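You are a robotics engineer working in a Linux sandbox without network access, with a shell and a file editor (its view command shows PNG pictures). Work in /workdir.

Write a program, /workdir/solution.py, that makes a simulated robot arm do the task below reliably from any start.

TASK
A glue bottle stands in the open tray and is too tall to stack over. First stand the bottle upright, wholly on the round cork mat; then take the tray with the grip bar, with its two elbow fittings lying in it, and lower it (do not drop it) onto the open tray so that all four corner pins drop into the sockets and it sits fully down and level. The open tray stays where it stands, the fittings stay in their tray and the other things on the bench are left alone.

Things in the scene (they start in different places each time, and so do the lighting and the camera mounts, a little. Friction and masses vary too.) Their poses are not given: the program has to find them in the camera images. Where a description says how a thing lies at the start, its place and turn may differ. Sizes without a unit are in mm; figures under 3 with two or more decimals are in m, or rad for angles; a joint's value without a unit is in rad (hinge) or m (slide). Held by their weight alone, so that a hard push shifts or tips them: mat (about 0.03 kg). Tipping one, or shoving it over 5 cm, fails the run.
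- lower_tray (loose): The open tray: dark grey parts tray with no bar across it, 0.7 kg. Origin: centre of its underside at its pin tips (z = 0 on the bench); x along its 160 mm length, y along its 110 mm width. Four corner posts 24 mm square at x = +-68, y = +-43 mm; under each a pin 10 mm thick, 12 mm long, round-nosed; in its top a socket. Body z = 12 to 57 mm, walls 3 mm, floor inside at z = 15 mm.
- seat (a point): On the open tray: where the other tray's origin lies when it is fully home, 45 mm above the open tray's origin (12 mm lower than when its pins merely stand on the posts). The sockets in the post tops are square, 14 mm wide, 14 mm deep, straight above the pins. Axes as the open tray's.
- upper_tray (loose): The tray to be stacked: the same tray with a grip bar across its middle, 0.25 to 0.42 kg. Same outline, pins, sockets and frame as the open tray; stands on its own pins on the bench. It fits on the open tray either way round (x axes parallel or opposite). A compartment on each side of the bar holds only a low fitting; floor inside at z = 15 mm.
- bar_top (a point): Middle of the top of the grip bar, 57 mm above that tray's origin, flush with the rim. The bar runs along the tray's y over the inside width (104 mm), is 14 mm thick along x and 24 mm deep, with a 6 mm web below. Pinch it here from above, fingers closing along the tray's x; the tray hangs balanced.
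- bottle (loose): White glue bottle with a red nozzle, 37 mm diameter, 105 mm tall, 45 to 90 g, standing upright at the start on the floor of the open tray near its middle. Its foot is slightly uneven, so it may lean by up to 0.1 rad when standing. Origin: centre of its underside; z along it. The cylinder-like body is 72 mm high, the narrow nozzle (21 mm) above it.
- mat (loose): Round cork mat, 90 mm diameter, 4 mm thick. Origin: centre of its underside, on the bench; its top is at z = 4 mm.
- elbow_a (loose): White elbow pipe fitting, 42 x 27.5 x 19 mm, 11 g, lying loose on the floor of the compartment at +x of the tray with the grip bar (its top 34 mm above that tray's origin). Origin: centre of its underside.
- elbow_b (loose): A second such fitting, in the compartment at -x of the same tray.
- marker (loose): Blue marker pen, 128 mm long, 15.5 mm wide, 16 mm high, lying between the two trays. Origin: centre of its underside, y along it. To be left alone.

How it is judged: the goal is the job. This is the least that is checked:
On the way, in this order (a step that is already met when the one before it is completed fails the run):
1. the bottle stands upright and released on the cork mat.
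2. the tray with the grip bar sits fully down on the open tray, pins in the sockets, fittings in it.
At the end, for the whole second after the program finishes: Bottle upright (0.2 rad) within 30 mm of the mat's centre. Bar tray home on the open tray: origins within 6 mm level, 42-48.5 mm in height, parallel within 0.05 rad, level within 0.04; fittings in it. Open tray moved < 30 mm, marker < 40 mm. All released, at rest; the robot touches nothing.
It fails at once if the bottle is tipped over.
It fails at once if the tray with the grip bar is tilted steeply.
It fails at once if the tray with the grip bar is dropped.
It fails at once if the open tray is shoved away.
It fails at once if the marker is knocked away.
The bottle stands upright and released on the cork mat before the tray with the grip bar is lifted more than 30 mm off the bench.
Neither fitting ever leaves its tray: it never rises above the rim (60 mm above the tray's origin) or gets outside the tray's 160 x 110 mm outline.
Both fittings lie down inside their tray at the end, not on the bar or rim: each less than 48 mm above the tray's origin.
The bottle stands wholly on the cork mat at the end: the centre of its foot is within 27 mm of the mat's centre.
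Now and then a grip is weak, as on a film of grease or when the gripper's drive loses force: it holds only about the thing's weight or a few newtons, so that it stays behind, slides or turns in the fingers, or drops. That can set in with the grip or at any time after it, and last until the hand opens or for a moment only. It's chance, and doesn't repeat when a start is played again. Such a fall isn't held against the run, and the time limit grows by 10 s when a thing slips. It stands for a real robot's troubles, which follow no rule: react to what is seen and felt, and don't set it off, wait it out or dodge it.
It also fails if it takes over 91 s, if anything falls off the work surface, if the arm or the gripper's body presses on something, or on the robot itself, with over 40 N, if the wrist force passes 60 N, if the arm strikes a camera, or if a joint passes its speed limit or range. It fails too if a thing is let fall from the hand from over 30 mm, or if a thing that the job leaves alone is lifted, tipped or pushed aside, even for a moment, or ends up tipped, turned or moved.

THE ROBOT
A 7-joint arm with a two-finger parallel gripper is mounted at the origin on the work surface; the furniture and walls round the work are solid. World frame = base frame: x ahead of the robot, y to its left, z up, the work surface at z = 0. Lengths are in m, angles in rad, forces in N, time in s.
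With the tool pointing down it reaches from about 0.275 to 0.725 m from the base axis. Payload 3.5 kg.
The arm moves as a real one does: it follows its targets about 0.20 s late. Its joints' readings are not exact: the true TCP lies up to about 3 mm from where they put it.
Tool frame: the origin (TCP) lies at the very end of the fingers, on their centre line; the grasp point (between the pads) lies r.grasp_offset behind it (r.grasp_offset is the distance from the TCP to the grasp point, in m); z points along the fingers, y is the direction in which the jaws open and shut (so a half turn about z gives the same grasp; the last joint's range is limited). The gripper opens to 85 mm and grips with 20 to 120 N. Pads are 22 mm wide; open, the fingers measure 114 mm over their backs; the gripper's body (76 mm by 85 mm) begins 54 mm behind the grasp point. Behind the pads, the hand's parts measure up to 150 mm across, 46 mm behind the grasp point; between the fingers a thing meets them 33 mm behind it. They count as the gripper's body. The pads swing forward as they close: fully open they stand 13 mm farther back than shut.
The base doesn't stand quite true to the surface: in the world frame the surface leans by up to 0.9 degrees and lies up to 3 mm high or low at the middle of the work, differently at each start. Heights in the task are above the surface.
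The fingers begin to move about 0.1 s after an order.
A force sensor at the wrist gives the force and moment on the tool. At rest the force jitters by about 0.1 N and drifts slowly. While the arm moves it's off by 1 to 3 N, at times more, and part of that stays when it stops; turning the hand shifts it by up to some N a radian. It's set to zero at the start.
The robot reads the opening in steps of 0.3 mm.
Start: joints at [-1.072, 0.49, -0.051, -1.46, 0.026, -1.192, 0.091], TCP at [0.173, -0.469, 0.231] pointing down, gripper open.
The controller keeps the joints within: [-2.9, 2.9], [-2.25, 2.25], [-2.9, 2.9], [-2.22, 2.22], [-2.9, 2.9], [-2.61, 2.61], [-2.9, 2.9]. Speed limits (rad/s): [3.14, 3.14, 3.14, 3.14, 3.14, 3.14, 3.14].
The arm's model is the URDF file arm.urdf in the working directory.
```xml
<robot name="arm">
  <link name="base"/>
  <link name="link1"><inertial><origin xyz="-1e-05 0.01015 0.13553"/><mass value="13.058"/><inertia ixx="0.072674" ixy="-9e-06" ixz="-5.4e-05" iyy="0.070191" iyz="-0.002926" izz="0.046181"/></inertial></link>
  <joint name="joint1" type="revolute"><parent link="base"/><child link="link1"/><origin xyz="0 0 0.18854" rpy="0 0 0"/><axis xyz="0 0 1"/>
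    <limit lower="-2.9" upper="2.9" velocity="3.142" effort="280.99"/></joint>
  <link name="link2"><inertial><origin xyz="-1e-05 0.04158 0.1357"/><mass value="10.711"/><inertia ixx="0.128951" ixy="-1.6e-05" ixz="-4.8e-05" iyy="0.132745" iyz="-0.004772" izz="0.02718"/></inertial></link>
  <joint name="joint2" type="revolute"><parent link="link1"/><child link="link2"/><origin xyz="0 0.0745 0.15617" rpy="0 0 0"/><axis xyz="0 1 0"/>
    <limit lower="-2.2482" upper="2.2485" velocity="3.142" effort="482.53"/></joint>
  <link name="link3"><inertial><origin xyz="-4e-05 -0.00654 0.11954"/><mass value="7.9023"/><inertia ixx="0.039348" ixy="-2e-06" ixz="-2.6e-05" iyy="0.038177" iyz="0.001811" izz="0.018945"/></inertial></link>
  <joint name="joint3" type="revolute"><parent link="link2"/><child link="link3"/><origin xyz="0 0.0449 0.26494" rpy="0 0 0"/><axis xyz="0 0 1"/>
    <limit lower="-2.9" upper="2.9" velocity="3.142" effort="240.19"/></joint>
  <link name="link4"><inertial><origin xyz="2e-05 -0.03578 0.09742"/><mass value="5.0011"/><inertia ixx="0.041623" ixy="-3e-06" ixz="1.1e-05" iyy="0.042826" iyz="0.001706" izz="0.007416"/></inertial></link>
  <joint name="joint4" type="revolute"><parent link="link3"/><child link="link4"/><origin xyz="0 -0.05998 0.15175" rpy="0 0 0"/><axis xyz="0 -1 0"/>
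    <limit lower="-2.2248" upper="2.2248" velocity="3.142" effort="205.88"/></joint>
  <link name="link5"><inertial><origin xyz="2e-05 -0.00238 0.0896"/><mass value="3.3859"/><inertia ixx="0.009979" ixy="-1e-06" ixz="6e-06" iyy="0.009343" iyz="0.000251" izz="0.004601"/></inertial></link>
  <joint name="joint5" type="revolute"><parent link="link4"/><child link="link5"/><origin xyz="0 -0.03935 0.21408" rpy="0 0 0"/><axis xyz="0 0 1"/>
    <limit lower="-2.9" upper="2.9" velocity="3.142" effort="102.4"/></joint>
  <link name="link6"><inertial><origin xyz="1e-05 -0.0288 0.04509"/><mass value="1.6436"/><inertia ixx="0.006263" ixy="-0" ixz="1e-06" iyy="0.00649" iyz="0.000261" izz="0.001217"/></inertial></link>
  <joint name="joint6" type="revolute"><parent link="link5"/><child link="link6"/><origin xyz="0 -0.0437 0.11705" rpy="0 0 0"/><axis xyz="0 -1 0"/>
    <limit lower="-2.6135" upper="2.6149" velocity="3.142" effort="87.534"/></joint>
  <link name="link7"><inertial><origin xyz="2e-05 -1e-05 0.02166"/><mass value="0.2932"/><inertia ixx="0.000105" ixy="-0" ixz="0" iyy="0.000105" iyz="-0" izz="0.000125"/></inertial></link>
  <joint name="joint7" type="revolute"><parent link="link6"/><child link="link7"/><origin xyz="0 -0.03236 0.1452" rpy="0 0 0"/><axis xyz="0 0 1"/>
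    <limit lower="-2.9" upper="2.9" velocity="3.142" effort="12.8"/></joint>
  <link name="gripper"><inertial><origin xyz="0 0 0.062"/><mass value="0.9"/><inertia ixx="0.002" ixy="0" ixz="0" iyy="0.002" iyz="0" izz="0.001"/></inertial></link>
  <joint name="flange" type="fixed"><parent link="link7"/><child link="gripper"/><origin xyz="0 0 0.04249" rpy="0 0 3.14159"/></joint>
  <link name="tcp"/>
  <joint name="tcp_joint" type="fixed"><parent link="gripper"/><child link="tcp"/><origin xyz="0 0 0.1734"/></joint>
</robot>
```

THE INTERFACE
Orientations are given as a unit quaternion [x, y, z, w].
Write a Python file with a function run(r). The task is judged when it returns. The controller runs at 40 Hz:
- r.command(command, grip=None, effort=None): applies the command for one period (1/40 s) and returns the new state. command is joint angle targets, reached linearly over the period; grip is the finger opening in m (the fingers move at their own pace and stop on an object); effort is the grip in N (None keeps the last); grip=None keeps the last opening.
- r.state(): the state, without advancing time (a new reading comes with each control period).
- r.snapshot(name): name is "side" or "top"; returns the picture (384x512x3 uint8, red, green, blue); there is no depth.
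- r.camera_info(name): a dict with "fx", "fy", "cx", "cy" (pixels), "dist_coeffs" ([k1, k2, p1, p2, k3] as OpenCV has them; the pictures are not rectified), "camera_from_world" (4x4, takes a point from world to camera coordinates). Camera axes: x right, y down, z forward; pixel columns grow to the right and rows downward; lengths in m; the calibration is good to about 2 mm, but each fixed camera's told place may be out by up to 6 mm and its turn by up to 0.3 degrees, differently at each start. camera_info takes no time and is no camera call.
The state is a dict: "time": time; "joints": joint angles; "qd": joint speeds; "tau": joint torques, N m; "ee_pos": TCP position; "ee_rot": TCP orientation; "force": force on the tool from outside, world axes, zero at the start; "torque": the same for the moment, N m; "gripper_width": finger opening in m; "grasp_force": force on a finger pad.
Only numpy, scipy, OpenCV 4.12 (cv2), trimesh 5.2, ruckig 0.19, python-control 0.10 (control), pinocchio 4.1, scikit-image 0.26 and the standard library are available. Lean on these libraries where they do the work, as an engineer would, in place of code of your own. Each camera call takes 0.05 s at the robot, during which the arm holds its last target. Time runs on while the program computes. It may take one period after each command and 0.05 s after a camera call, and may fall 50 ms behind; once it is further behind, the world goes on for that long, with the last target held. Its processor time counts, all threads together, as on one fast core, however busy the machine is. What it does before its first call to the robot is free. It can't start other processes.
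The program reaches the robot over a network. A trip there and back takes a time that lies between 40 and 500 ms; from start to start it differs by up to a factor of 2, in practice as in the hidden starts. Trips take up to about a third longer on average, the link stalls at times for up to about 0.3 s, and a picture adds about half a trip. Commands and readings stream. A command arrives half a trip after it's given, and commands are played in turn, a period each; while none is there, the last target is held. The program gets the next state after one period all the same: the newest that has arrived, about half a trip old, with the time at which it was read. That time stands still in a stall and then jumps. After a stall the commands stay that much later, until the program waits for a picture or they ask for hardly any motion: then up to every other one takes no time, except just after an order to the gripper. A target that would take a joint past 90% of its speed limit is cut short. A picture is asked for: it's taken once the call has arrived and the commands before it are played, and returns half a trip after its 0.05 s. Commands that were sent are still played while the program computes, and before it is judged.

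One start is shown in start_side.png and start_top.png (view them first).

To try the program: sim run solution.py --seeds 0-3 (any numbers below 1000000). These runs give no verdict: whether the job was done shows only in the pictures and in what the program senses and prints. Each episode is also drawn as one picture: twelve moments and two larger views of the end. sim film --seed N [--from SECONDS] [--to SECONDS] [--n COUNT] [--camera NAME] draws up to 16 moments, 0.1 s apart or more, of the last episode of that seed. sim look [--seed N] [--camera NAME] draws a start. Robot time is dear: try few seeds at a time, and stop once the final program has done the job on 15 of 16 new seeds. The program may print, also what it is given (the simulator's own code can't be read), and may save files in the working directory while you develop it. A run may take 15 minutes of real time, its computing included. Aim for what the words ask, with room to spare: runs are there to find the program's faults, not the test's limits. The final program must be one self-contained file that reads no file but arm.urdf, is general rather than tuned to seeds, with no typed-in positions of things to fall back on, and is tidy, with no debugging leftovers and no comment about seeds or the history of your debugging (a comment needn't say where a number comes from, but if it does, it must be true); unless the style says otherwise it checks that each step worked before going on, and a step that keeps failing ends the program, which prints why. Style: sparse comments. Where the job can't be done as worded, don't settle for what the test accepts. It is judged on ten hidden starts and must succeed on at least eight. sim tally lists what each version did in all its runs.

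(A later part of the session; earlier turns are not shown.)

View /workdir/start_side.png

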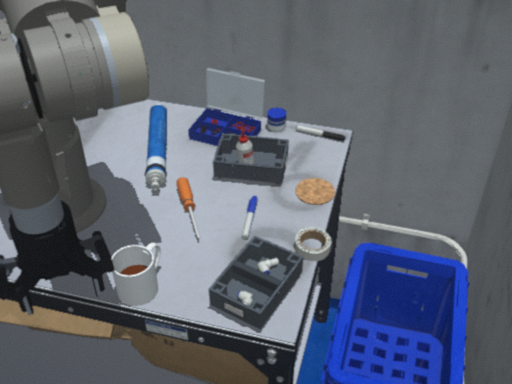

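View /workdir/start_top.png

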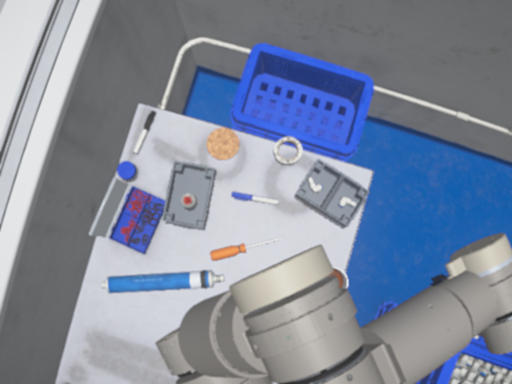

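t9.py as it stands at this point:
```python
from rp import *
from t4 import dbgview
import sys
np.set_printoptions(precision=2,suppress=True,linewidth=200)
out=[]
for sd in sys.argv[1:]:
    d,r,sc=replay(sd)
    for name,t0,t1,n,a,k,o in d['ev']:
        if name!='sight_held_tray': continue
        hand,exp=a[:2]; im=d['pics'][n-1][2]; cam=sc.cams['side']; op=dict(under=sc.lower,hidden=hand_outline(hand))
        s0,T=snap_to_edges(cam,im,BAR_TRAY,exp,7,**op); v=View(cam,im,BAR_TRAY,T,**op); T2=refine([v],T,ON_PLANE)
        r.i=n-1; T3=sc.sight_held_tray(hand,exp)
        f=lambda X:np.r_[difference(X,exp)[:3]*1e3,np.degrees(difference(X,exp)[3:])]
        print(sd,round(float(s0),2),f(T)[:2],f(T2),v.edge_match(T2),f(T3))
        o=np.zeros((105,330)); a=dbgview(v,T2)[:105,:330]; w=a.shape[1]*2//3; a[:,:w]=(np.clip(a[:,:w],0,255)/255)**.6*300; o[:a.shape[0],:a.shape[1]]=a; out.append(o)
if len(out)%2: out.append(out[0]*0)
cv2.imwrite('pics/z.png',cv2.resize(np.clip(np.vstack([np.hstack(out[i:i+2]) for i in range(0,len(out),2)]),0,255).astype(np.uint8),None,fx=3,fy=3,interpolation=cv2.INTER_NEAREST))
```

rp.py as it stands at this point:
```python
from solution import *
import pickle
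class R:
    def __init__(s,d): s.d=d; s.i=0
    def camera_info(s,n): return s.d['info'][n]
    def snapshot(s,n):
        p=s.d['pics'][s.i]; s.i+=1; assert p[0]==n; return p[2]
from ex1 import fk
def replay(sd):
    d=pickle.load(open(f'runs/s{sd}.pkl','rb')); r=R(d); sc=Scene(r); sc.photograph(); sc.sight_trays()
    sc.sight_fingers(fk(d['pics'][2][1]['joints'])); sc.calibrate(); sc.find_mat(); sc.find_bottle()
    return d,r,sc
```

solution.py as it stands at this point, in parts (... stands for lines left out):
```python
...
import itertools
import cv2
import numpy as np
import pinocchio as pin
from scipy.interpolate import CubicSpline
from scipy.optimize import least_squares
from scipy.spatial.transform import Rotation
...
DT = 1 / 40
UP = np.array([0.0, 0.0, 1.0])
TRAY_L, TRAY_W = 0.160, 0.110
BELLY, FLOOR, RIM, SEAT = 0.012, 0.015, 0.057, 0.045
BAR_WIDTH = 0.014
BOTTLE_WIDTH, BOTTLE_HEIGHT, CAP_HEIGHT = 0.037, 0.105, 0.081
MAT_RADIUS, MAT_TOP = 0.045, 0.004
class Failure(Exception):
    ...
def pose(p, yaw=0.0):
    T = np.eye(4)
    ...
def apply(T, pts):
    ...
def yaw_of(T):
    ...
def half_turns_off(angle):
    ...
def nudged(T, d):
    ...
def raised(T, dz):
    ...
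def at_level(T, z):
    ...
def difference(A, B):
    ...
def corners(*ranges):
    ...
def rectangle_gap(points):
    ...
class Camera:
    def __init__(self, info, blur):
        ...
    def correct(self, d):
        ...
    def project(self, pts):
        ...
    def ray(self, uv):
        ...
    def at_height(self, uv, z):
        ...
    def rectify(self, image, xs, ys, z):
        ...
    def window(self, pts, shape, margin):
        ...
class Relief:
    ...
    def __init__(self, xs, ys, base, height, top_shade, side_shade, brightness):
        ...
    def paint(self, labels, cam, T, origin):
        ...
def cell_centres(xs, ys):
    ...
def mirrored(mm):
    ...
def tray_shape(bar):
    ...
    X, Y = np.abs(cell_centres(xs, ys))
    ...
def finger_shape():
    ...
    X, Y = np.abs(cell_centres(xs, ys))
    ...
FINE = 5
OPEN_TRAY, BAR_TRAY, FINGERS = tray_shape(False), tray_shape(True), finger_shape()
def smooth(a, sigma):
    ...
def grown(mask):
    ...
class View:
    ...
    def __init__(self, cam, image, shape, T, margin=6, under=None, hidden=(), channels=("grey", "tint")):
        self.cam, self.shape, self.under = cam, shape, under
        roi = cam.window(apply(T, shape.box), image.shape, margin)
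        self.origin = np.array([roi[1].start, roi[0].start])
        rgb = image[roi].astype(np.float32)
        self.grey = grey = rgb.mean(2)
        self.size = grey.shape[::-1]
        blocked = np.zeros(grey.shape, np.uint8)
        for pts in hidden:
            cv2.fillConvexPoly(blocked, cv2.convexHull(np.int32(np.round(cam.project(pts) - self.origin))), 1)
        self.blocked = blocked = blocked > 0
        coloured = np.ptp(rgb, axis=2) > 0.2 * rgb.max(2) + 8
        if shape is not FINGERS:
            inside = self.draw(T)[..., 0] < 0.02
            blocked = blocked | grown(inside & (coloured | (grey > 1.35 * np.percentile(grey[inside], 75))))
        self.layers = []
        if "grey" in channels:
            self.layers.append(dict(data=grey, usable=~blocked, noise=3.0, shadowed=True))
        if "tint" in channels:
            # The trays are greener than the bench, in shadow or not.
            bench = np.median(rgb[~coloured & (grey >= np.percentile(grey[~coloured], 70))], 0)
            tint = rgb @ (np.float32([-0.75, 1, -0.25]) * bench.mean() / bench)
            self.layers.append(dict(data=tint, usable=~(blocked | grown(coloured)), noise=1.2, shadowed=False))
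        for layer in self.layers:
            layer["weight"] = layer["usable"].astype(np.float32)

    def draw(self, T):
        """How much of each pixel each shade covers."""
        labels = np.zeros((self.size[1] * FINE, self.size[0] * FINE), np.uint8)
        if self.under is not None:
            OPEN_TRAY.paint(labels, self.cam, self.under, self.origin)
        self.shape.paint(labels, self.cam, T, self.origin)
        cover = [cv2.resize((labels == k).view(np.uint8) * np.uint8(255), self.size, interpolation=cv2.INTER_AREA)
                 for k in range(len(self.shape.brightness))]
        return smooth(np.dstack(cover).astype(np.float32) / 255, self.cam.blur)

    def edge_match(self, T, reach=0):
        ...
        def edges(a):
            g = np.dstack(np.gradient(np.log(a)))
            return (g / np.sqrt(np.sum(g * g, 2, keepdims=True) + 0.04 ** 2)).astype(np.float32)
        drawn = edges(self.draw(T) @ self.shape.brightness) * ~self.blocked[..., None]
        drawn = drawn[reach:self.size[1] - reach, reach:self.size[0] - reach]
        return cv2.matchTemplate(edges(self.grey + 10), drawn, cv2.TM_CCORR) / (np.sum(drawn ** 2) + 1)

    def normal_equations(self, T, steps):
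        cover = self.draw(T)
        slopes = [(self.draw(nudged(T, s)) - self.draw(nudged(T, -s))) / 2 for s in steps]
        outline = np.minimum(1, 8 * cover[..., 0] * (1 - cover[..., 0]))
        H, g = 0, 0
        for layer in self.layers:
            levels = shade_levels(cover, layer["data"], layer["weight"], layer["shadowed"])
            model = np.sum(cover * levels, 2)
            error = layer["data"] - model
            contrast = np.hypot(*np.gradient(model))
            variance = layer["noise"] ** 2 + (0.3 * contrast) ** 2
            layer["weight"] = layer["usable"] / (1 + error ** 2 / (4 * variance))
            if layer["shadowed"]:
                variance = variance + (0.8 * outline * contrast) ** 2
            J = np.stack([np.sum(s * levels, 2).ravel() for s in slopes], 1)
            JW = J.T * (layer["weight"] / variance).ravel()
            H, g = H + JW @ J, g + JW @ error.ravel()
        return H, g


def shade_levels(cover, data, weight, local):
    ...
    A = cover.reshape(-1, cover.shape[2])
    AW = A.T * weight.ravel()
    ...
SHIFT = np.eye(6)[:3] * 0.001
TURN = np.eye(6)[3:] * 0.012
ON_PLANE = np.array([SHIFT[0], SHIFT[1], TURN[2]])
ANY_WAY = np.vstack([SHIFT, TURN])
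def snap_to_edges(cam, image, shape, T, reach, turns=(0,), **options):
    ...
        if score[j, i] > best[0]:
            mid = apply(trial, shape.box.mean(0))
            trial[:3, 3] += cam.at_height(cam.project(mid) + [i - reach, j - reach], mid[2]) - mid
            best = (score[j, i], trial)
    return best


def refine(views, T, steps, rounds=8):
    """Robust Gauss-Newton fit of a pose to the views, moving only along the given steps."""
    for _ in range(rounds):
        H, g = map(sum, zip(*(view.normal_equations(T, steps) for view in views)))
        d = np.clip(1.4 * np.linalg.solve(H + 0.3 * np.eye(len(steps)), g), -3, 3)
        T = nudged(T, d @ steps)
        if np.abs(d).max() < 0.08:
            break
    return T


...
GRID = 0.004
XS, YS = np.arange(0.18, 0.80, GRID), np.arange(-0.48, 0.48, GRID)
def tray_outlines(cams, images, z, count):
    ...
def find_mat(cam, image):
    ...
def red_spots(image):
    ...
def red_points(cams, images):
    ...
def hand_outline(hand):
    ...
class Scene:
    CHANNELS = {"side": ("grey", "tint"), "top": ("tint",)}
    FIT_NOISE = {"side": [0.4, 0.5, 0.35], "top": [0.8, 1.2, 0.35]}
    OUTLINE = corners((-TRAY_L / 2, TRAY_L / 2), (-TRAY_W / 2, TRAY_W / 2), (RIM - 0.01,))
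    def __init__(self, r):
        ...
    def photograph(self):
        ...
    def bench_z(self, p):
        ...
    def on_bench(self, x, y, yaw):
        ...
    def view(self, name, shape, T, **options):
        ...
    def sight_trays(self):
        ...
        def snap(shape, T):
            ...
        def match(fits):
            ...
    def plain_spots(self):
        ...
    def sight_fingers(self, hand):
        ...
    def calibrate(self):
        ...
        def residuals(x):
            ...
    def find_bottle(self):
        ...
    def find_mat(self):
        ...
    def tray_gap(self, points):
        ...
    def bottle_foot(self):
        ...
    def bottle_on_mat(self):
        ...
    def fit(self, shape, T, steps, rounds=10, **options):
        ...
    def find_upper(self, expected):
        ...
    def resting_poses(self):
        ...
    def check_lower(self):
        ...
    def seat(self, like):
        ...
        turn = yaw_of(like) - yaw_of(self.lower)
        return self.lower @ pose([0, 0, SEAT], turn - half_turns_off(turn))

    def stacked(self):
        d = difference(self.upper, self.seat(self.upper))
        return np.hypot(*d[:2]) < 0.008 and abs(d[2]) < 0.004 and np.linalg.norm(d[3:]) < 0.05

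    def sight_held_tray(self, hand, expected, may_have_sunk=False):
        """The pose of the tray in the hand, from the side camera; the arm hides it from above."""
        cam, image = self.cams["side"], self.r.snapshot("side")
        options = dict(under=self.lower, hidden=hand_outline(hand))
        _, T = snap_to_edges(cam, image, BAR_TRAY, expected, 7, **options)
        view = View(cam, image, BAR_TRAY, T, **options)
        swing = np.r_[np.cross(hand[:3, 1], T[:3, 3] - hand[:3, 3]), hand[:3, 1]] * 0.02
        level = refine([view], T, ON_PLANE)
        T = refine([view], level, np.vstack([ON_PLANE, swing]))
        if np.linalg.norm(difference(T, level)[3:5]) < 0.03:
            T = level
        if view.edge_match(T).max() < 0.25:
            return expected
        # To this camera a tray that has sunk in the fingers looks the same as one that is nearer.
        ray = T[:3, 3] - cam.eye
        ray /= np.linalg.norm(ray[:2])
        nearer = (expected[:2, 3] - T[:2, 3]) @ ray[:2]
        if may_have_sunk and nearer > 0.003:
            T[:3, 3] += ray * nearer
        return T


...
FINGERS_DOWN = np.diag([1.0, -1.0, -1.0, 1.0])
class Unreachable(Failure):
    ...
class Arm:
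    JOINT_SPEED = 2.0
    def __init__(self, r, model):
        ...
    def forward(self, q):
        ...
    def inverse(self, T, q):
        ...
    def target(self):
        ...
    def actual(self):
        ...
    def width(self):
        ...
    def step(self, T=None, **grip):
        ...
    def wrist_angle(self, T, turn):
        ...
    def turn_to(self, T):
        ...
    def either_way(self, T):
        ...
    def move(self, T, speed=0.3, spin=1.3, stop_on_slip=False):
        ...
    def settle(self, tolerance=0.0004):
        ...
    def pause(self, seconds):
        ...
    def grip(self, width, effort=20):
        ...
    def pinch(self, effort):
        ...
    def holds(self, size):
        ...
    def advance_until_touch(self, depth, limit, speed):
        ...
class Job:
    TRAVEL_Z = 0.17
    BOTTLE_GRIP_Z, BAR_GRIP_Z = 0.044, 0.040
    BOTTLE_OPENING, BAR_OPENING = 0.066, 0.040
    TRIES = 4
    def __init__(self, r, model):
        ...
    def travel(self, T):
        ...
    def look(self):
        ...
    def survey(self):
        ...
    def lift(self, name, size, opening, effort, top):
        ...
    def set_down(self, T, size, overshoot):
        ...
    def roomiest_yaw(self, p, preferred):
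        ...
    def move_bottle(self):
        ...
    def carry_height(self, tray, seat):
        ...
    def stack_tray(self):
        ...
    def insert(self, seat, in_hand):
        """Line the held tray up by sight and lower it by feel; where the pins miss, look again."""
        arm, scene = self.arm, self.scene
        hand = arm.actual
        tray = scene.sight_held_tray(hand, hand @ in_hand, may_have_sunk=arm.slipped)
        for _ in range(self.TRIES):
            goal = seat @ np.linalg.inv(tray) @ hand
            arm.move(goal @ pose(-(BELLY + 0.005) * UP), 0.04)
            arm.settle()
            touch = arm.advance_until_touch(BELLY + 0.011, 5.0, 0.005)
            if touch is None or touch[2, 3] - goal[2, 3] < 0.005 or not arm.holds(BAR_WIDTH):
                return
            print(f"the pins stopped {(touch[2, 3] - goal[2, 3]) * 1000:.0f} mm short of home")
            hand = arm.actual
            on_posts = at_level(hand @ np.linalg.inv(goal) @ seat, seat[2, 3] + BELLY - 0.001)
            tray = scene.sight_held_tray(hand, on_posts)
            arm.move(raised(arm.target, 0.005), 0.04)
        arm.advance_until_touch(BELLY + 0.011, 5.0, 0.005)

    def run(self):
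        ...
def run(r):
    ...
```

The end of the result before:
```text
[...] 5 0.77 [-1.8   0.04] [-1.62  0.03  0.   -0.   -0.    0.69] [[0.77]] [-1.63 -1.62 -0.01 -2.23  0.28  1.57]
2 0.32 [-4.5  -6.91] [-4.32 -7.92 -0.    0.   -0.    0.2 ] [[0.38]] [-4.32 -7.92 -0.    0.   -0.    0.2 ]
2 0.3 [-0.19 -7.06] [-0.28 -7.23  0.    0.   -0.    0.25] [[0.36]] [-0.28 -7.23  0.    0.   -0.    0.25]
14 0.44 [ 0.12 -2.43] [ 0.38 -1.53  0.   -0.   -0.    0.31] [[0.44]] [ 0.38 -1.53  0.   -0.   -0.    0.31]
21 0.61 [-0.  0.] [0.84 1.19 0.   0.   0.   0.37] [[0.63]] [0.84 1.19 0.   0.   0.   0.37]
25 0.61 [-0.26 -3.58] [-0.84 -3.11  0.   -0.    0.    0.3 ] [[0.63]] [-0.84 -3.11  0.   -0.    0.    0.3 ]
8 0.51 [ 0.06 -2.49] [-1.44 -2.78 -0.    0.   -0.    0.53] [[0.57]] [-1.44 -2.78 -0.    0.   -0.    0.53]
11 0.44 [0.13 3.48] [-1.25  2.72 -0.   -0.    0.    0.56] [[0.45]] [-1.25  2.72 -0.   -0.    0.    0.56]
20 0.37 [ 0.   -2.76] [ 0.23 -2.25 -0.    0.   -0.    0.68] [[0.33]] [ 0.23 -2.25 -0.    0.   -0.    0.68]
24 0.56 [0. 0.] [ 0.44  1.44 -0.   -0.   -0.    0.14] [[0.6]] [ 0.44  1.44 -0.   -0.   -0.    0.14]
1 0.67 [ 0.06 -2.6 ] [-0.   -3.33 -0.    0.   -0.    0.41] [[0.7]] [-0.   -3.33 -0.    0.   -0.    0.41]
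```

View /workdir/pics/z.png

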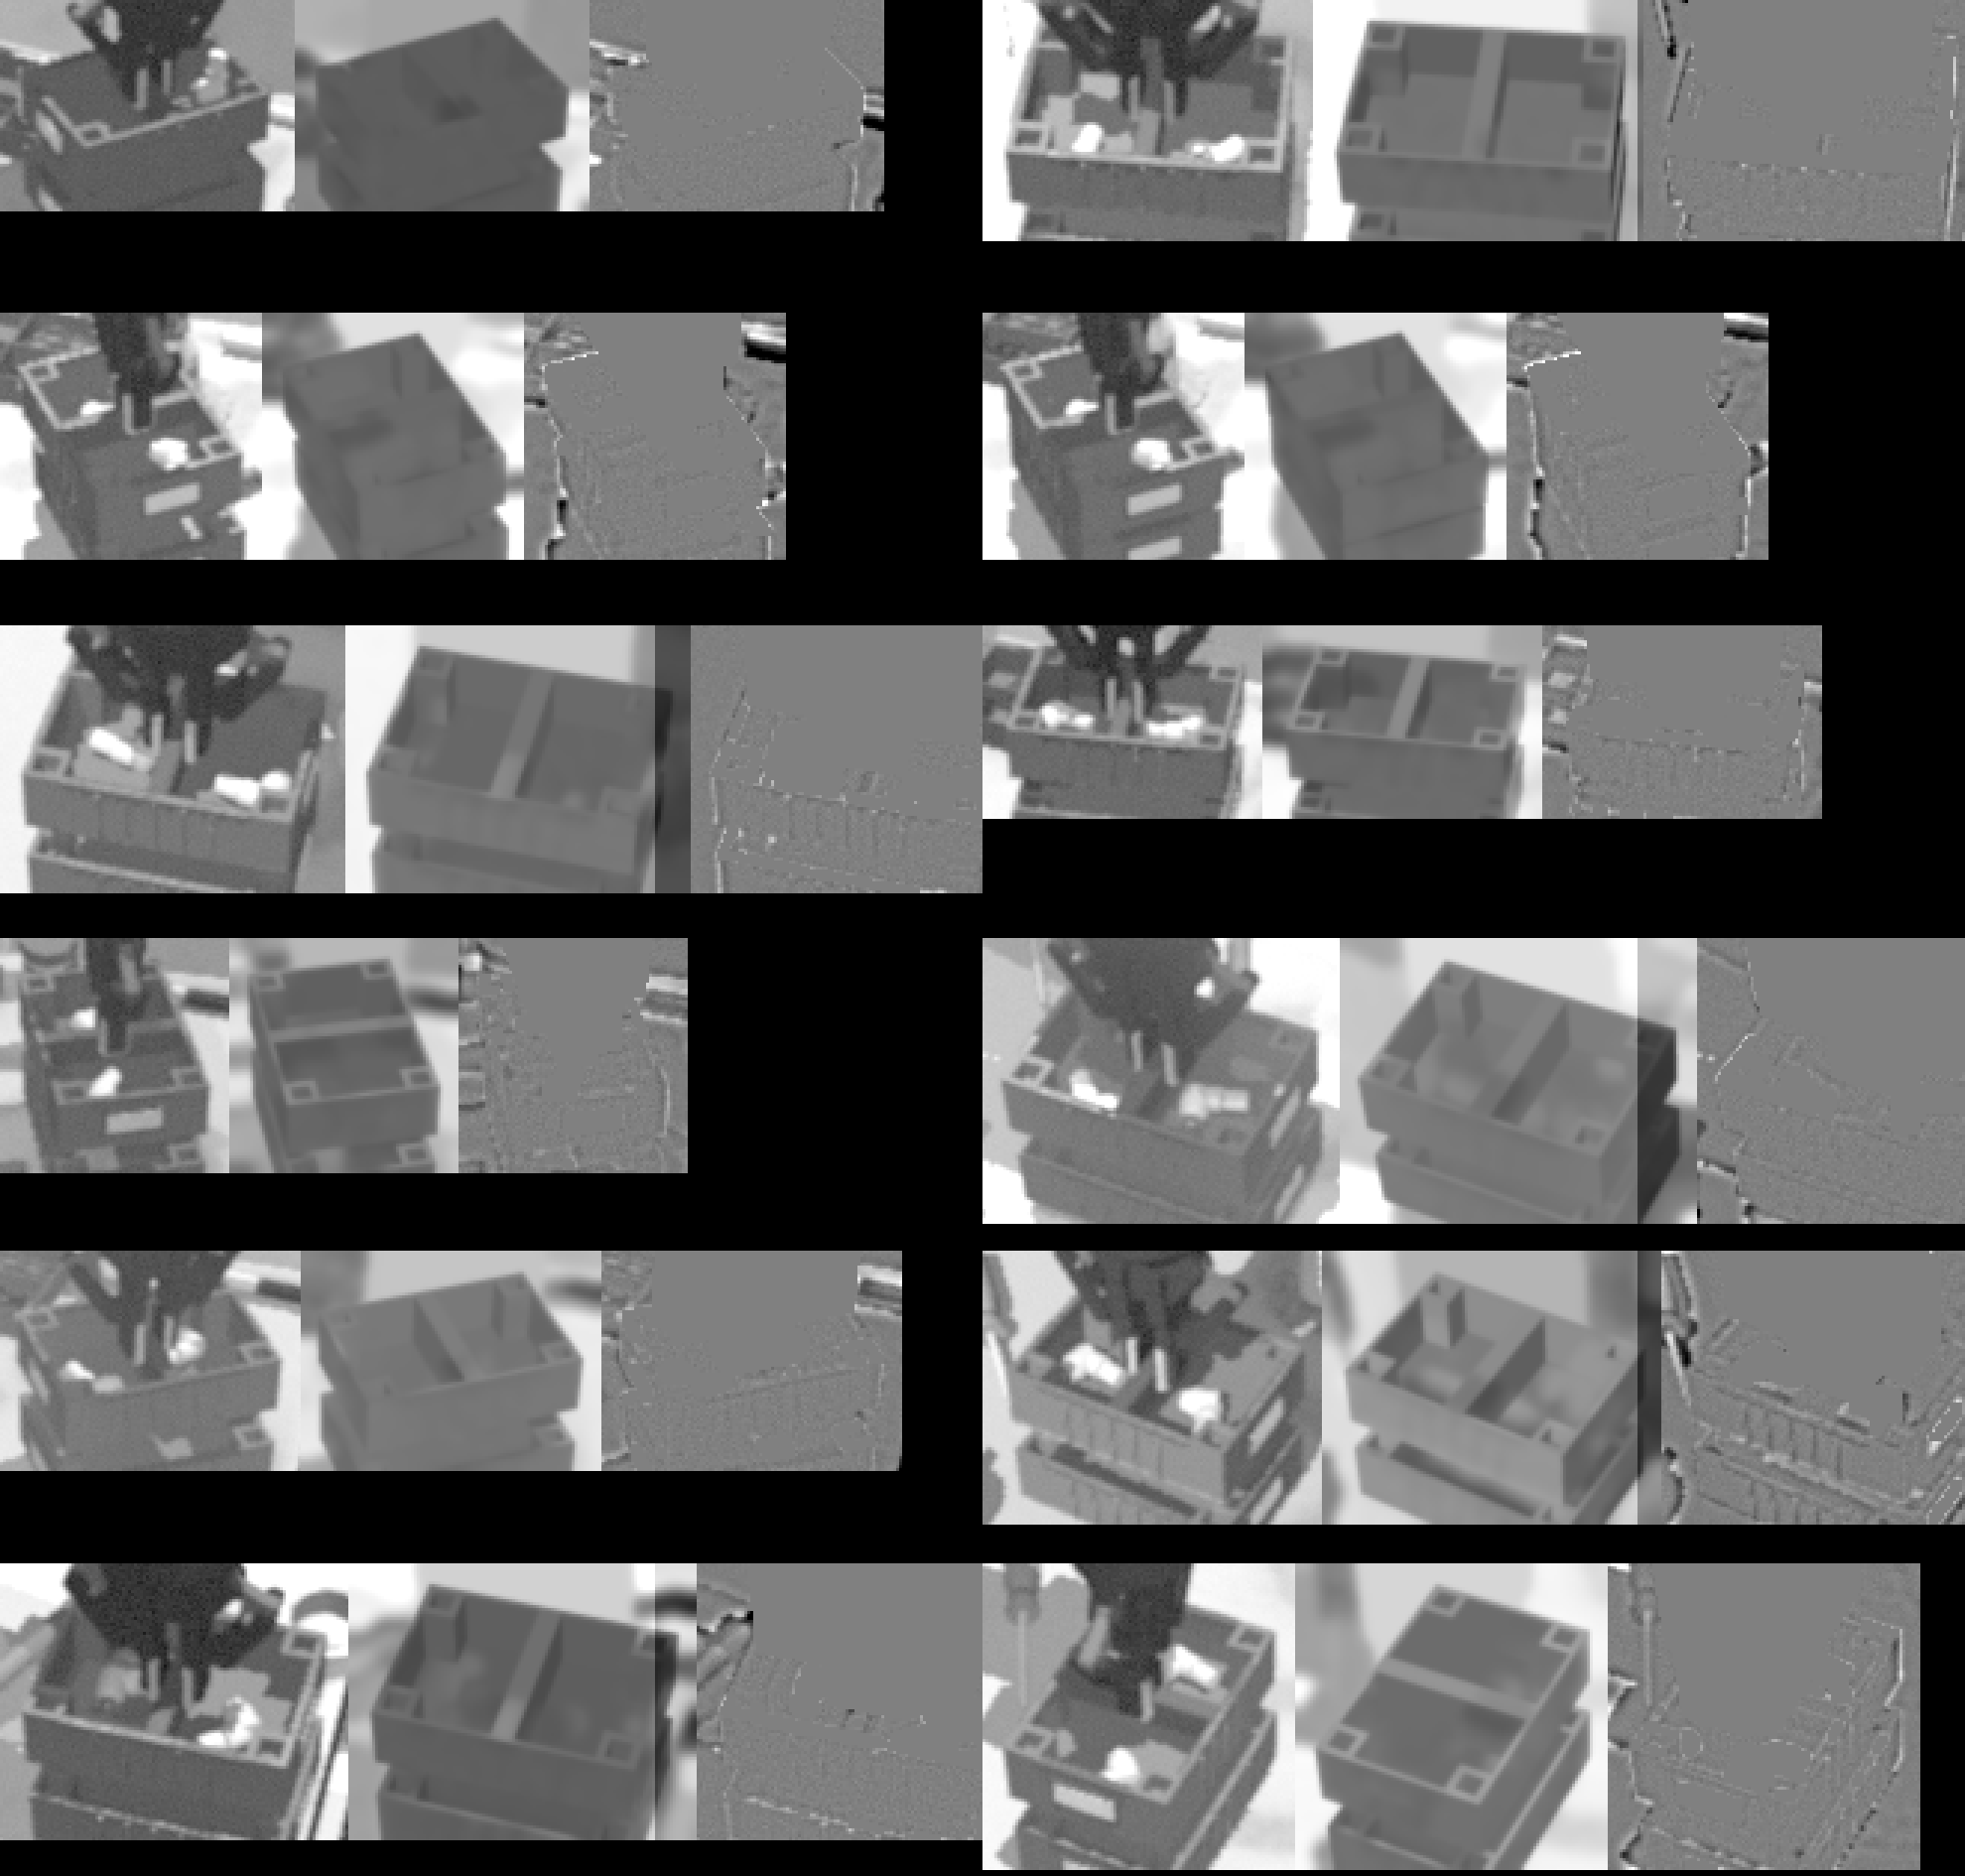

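```bash
cd /workdir; python3 - <<'E'
s=open('part_vision.py').read()
def rep(a,b):
    global s
    assert s.count(a)==1,a
    s=s.replace(a,b)
rep('''            inside = self.draw(T)[..., 0] < 0.02
            blocked = blocked | grown(inside & (coloured | (grey > 1.35 * np.percentile(grey[inside], 75))))
''','''            # Leave out the bottle, the fittings and the labels, but not the sunlit rim.
            cover = self.draw(T)
            inside = cover[..., 0] < 0.02
            bright = (grey > 1.4 * np.percentile(grey[inside], 80)) & ~grown(cover[..., 1] > 0.1)
            blocked = blocked | grown(inside & (coloured | bright))
''')
open('part_vision.py','w').write(s)
s=open('part_task.py').read()
rep("if view.edge_match(T).max() < 0.25:","if view.edge_match(T).max() < 0.18:")
open('part_task.py','w').write(s)
E
cat part_vision.py part_task.py > solution.py; python3 t9.py 3 5 2 14 21 25 8 11 20 24 1
```

View /workdir/pics/z.png

```text
3 0.31 [0. 0.] [-0.78 -2.03  0.   -0.   -0.   -0.02] [[0.34]] [-0.78 -2.03  0.   -0.   -0.   -0.02]
5 0.77 [-1.8   0.04] [-1.25 -0.24  0.   -0.   -0.    0.25] [[0.79]] [-1.25 -0.24  0.   -0.   -0.    0.25]
2 0.32 [-4.5  -6.91] [-4.95 -6.28 -0.    0.   -0.    0.75] [[0.4]] [-4.95 -6.28 -0.    0.   -0.    0.75]
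2 0.31 [-0.18 -7.05] [-1.44 -7.17 -0.    0.   -0.    0.21] [[0.38]] [-1.44 -7.17 -0.    0.   -0.    0.21]
14 0.44 [ 0.12 -2.43] [ 0.2  -1.85  0.   -0.   -0.    0.58] [[0.45]] [ 0.2  -1.85  0.   -0.   -0.    0.58]
21 0.61 [0. 0.] [0.24 1.16 0.   0.   0.   0.55] [[0.65]] [0.24 1.16 0.   0.   0.   0.55]
25 0.61 [-0.27 -3.58] [-1.16 -3.28  0.   -0.    0.    0.53] [[0.63]] [-1.16 -3.28  0.   -0.    0.    0.53]
8 0.51 [ 0.06 -2.49] [-1.46 -3.07 -0.    0.   -0.    0.76] [[0.57]] [-1.46 -3.07 -0.    0.   -0.    0.76]
11 0.44 [0.13 3.48] [-1.25  2.38 -0.   -0.    0.    0.79] [[0.46]] [-1.25  2.38 -0.   -0.    0.    0.79]
20 0.38 [-0.   -2.76] [ 0.11 -2.08  0.    0.   -0.    0.68] [[0.33]] [ 0.11 -2.08  0.    0.   -0.    0.68]
24 0.56 [0. 0.] [-0.39  2.34  0.   -0.   -0.    0.68] [[0.62]] [-0.39  2.34  0.   -0.   -0.    0.68]
1 0.67 [ 0.06 -2.6 ] [ 0.04 -3.13 -0.    0.   -0.    0.44] [[0.7]] [ 0.04 -3.13 -0.    0.   -0.    0.44]
```

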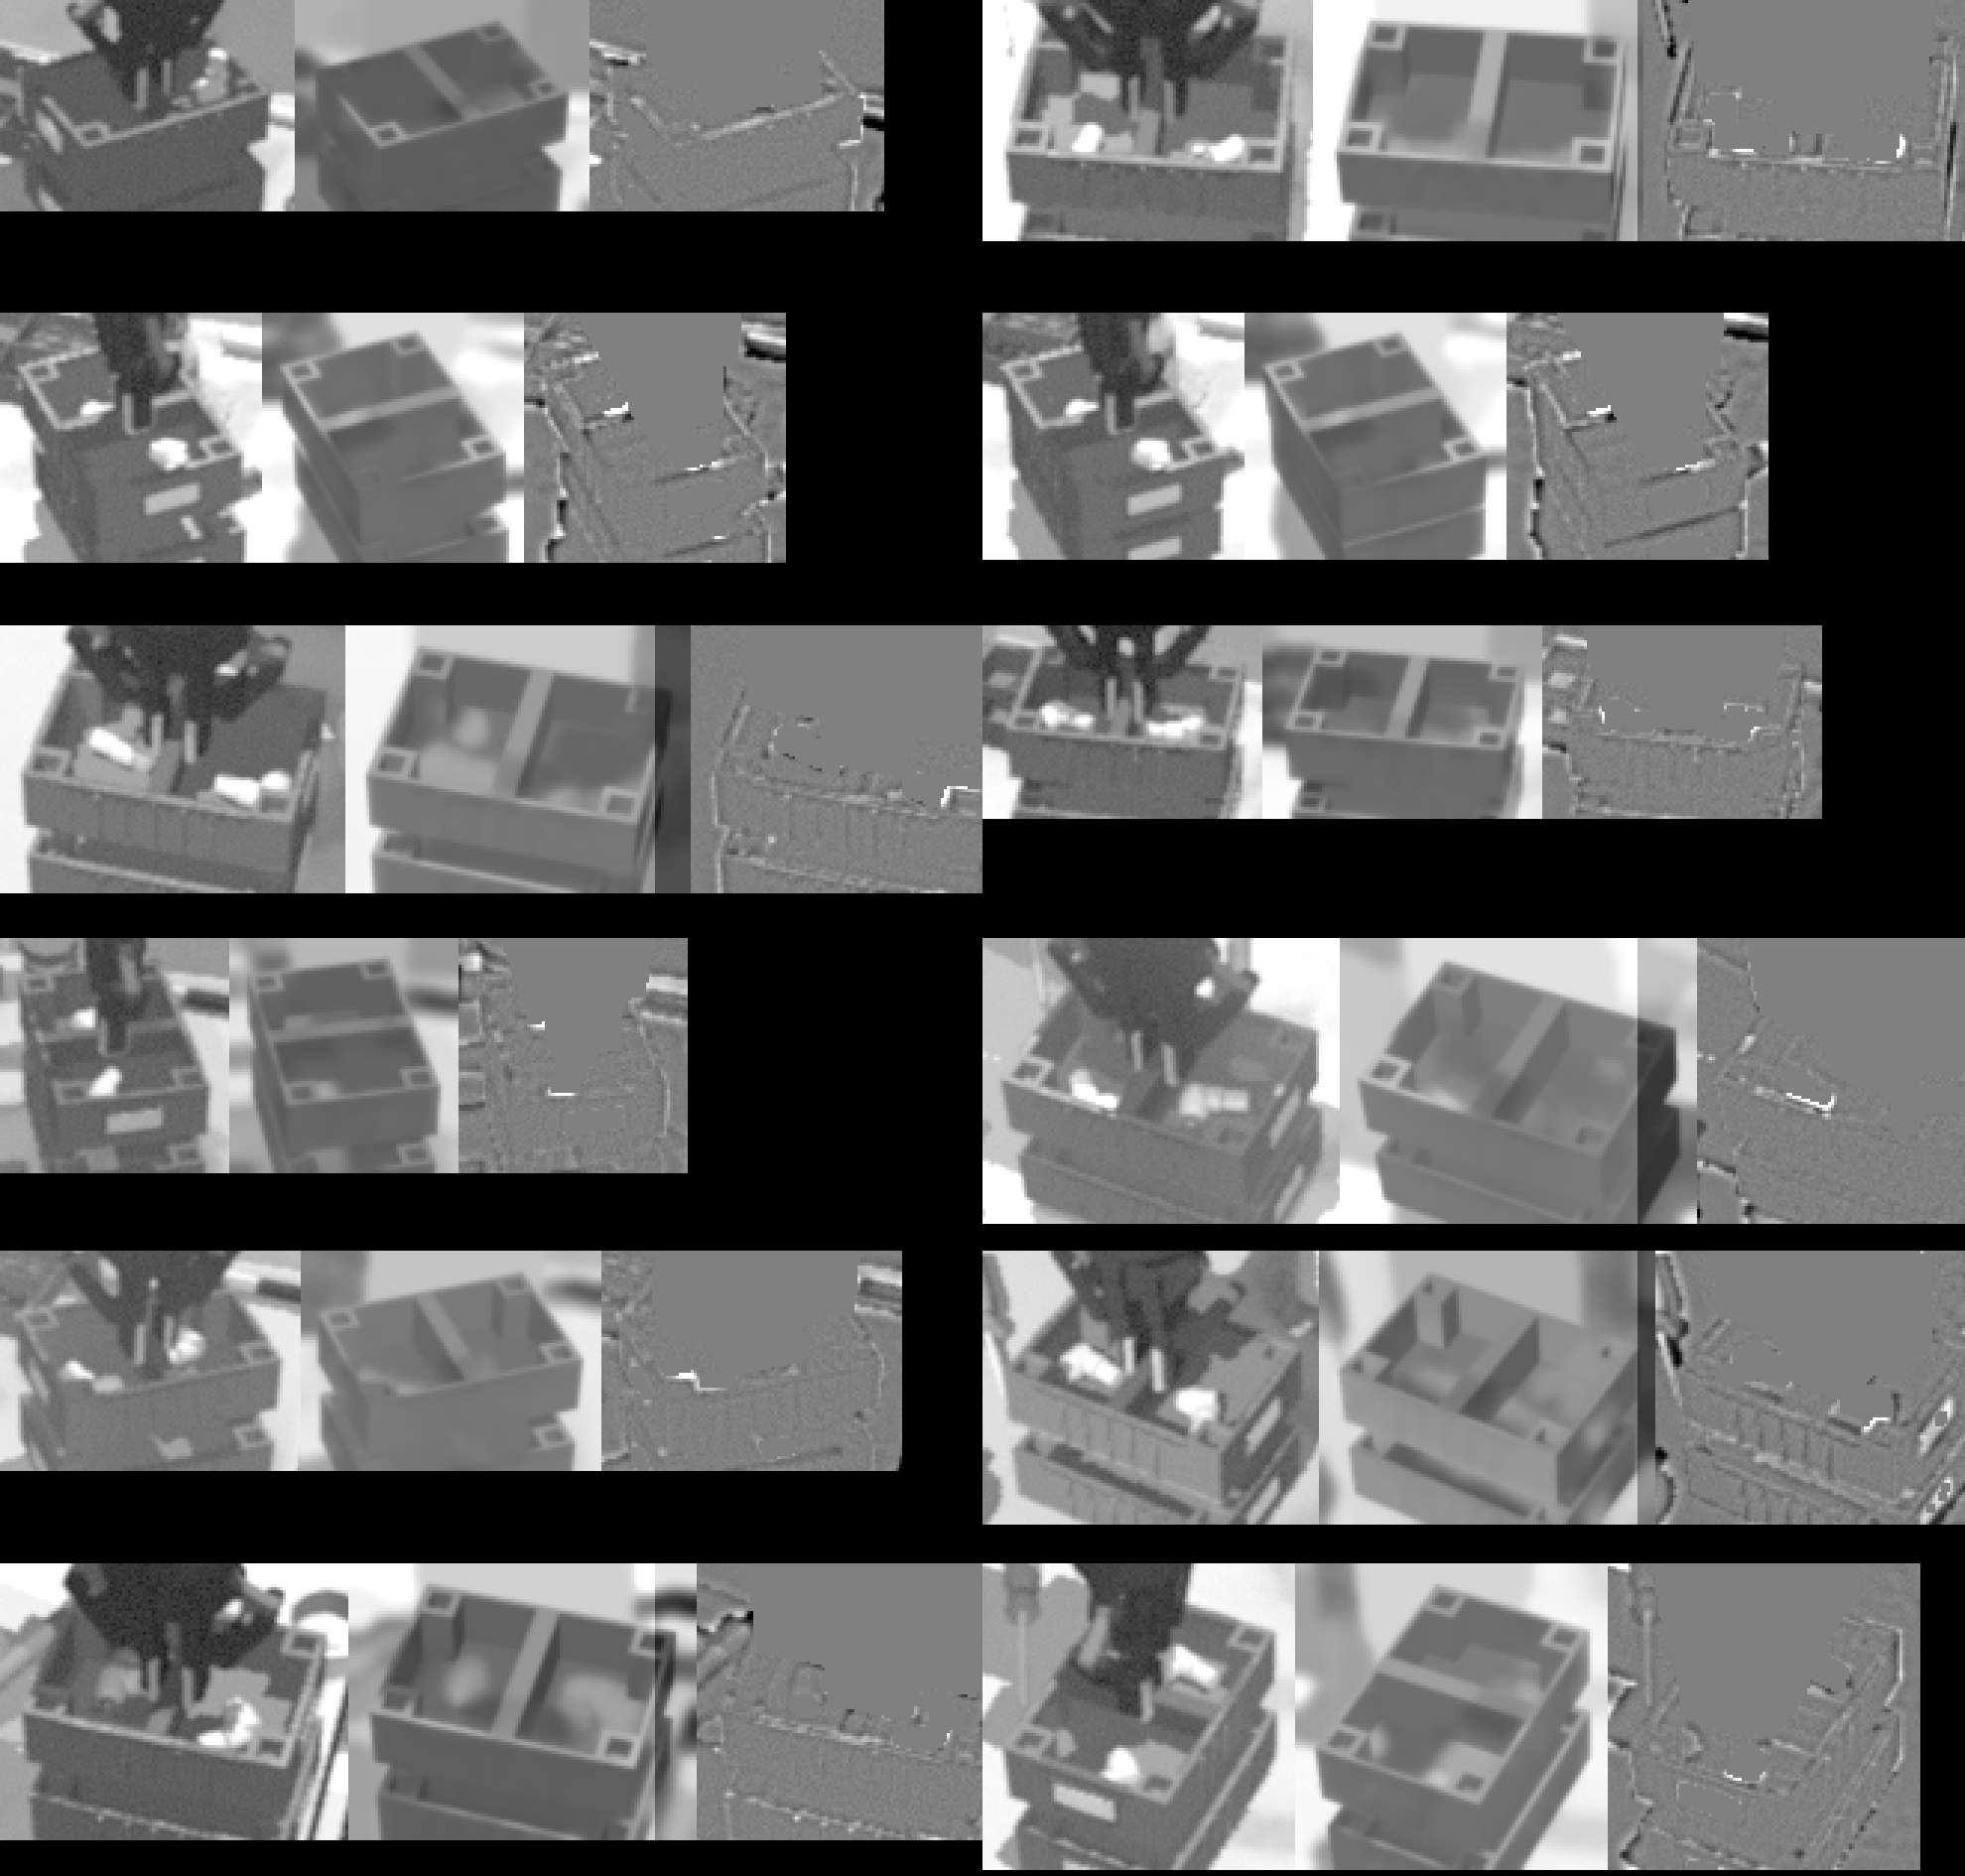

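```bash
cd /workdir; cat > t10.py <<'E'
from rp import *
import sys,os,time
np.set_printoptions(precision=2,suppress=True,linewidth=200)
rng=np.random.default_rng(0); S=[]
for sd in sys.argv[1:]:
    d,r,sc=replay(sd)
    for name,t0,t1,n,a,k,o in d['ev']:
        if name!='sight_held_tray': continue
        hand,exp=a[:2]; res=[]; t=time.time()
        for _ in range(8):
            r.i=n-1; T=sc.sight_held_tray(hand,nudged(exp,np.r_[rng.uniform(-4e-3,4e-3,2),0,0,0,rng.uniform(-.02,.02)]))
            D=difference(T,exp); res.append(np.r_[D[:2]*1e3,np.degrees(D[5]),np.degrees(np.hypot(*D[3:5]))])
        res=np.array(res); S.append(res.std(0)); print(sd,res.mean(0),res.std(0),round((time.time()-t)/8,2))
print(np.mean(S,0))
E
python3 t10.py 3 5 2 14 21 25 8 11 20 24 1
python3 - <<'E'
s=open('part_vision.py').read()
def rep(a,b):
    global s
    assert s.count(a)==1,a
    s=s.replace(a,b)
rep('''            layer["weight"] = layer["usable"] / (1 + error ** 2 / (4 * variance))
''','''            layer["weight"] = layer["usable"] / (1 + error ** 2 / (4 * variance + (slack * layer["slope"]) ** 2))
''')
rep('''            layer["weight"] = layer["usable"].astype(np.float32)
''','''            layer["weight"] = layer["usable"].astype(np.float32)
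            layer["slope"] = smooth(np.hypot(*np.gradient(layer["data"])), 1)
''')
rep("def normal_equations(self, T, steps):","def normal_equations(self, T, steps, slack):")
rep('''rounds=8):
    """Robust Gauss-Newton fit of a pose to the views, moving only along the given steps."""
    for _ in range(rounds):
        H, g = map(sum, zip(*(view.normal_equations(T, steps) for view in views)))
''','''rounds=12):
    """Robust Gauss-Newton fit of a pose to the views, moving only along the given steps."""
    for k in range(rounds):
        H, g = map(sum, zip(*(view.normal_equations(T, steps, 4 * 0.6 ** k) for view in views)))
''')
rep("if np.abs(d).max() < 0.08:","if k > 2 and np.abs(d).max() < 0.05:")
open('part_vision.py','w').write(s)
E
cat part_vision.py part_task.py > solution.py;python3 t10.py 3 5 2 14 21 25 8 11 20 24 1
```

```text
3 [-1.52 -0.04  0.19  1.06] [0.72 2.14 0.18 1.08] 0.14
5 [-1.07 -0.27  0.26  0.  ] [0.11 0.01 0.03 0.  ] 0.12
2 [-5.01 -6.28  0.71  0.  ] [0.11 0.07 0.04 0.  ] 0.12
2 [-2.34 -4.83  0.27  0.  ] [2.36 5.97 0.11 0.  ] 0.12
14 [ 0.2  -1.82  0.61  0.  ] [0.11 0.03 0.05 0.  ] 0.11
21 [0.27 1.1  0.54 0.  ] [0.02 0.02 0.03 0.  ] 0.1
25 [-1.19 -3.27  0.55  0.  ] [0.05 0.01 0.01 0.  ] 0.09
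8 [-1.4  -3.06  0.75  0.  ] [0.01 0.03 0.01 0.  ] 0.14
11 [-1.3   2.36  0.8   0.  ] [0.02 0.02 0.02 0.  ] 0.11
20 [ 0.09 -1.95  0.94  0.84] [0.14 0.32 0.65 2.21] 0.15
24 [-0.38  2.37  0.67  0.  ] [0.02 0.02 0.01 0.  ] 0.1
1 [ 0.05 -3.12  0.45  0.  ] [0.04 0.05 0.02 0.  ] 0.14
[0.31 0.73 0.1  0.27]
3 [-1.64  0.45  0.33  1.14] [0.71 2.23 0.15 1.14] 0.23
5 [-0.98 -0.32  0.25  0.  ] [0.04 0.06 0.02 0.  ] 0.21
2 [-4.88 -7.38  0.73  0.  ] [0.05 0.17 0.01 0.  ] 0.19
2 [-2.08 -6.22  0.22  0.  ] [2.26 5.65 0.14 0.  ] 0.19
14 [ 0.36 -1.74  0.58  0.  ] [0.06 0.08 0.07 0.  ] 0.18
21 [0.15 1.71 0.52 0.  ] [0.06 0.09 0.04 0.  ] 0.1
25 [-1.2  -3.25  0.53  0.  ] [0.02 0.09 0.02 0.  ] 0.12
8 [-1.37 -3.36  0.78  0.  ] [0.02 0.03 0.02 0.  ] 0.16
11 [-1.42  2.1   0.82  0.  ] [0.01 0.05 0.03 0.  ] 0.17
20 [ 0.54 -1.5   0.72  0.  ] [1.08 2.02 0.07 0.  ] 0.2
24 [-0.36  2.63  0.66  0.  ] [0.02 0.03 0.01 0.  ] 0.14
1 [ 0.03 -3.15  0.47  0.  ] [0.03 0.03 0.02 0.  ] 0.14
[0.36 0.88 0.05 0.1 ]
```

```bash
cd /workdir; python3 - <<'E'
s=open('part_vision.py').read()
def rep(a,b):
    global s
    assert s.count(a)==1,a
    s=s.replace(a,b)
rep('''    def draw(self, T):
        """How much of each pixel each shade covers."""
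        labels = np.zeros((self.size[1] * FINE, self.size[0] * FINE), np.uint8)
        if self.under is not None:
''','''    def draw(self, T, alone=False):
        """How much of each pixel each shade covers."""
        labels = np.zeros((self.size[1] * FINE, self.size[0] * FINE), np.uint8)
        if self.under is not None and not alone:
''')
rep('''            return (g / np.sqrt(np.sum(g * g, 2, keepdims=True) + 0.04 ** 2)).astype(np.float32)
        drawn = edges(self.draw(T) @ self.shape.brightness) * ~self.blocked[..., None]
''','''            g /= np.sqrt(np.sum(g * g, 2, keepdims=True) + 0.04 ** 2)
            return (g * ~self.blocked[..., None]).astype(np.float32)
        drawn = edges(self.draw(T) @ self.shape.brightness)
        if self.under is not None:
            drawn *= self.draw(T, alone=True)[..., :1] < 0.95
''')
open('part_vision.py','w').write(s)
s=open('part_task.py').read()
rep('''        level = refine([view], T, ON_PLANE)
        T = refine([view], level, np.vstack([ON_PLANE, swing]))
        if np.linalg.norm(difference(T, level)[3:5]) < 0.03:
            T = level
''','''        T = refine([view], T, ON_PLANE)
''')
open('part_task.py','w').write(s)
E
cat part_vision.py part_task.py > solution.py;python3 t10.py 3 5 2 14 21 25 8 11 20 24 1; python3 t9.py 3 2 20; python3 -c "
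import cv2; a=cv2.imread('pics/z.png'); cv2.imwrite('pics/z.png',cv2.resize(np.vstack([a[:250,:990],a[315:600,:990]]) if (np:=__import__('numpy')) else 0,None,fx=2,fy=2,interpolation=0))"
```

View /workdir/pics/z.png

```text
3 [-1.01 -1.74  0.26  0.  ] [0.05 0.03 0.03 0.  ] 0.07
5 [-0.99 -0.32  0.25  0.  ] [0.06 0.06 0.02 0.  ] 0.09
2 [-4.9  -7.34  0.72  0.  ] [0.06 0.16 0.02 0.  ] 0.1
2 [-1.2  -8.44  0.17  0.  ] [0.02 0.11 0.01 0.  ] 0.08
14 [ 0.32 -1.73  0.61  0.  ] [0.04 0.07 0.07 0.  ] 0.1
21 [0.13 1.69 0.52 0.  ] [0.07 0.08 0.04 0.  ] 0.06
25 [-1.21 -3.23  0.52  0.  ] [0.02 0.09 0.02 0.  ] 0.07
8 [-1.35 -3.35  0.78  0.  ] [0.01 0.03 0.01 0.  ] 0.08
11 [-1.42  2.12  0.81  0.  ] [0.02 0.06 0.03 0.  ] 0.08
20 [ 0.15 -2.33  0.74  0.  ] [0.05 0.08 0.02 0.  ] 0.09
24 [-0.35  2.63  0.66  0.  ] [0.03 0.02 0.01 0.  ] 0.07
1 [ 0.03 -3.16  0.48  0.  ] [0.01 0.03 0.02 0.  ] 0.07
[0.04 0.07 0.03 0.  ]
3 0.4 [-0.06 -3.93] [-1.   -1.76  0.   -0.   -0.    0.27] [[0.45]] [-1.   -1.76  0.   -0.   -0.    0.27]
2 0.41 [-4.5  -6.91] [-4.84 -7.35 -0.    0.   -0.    0.78] [[0.39]] [-4.84 -7.35 -0.    0.   -0.    0.78]
2 0.33 [-0.19 -7.05] [-1.2  -8.46 -0.    0.   -0.    0.17] [[0.34]] [-1.2  -8.46 -0.    0.   -0.    0.17]
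20 0.32 [-0.   -2.76] [ 0.15 -2.31  0.    0.   -0.    0.77] [[0.31]] [ 0.15 -2.31  0.    0.   -0.    0.77]
```

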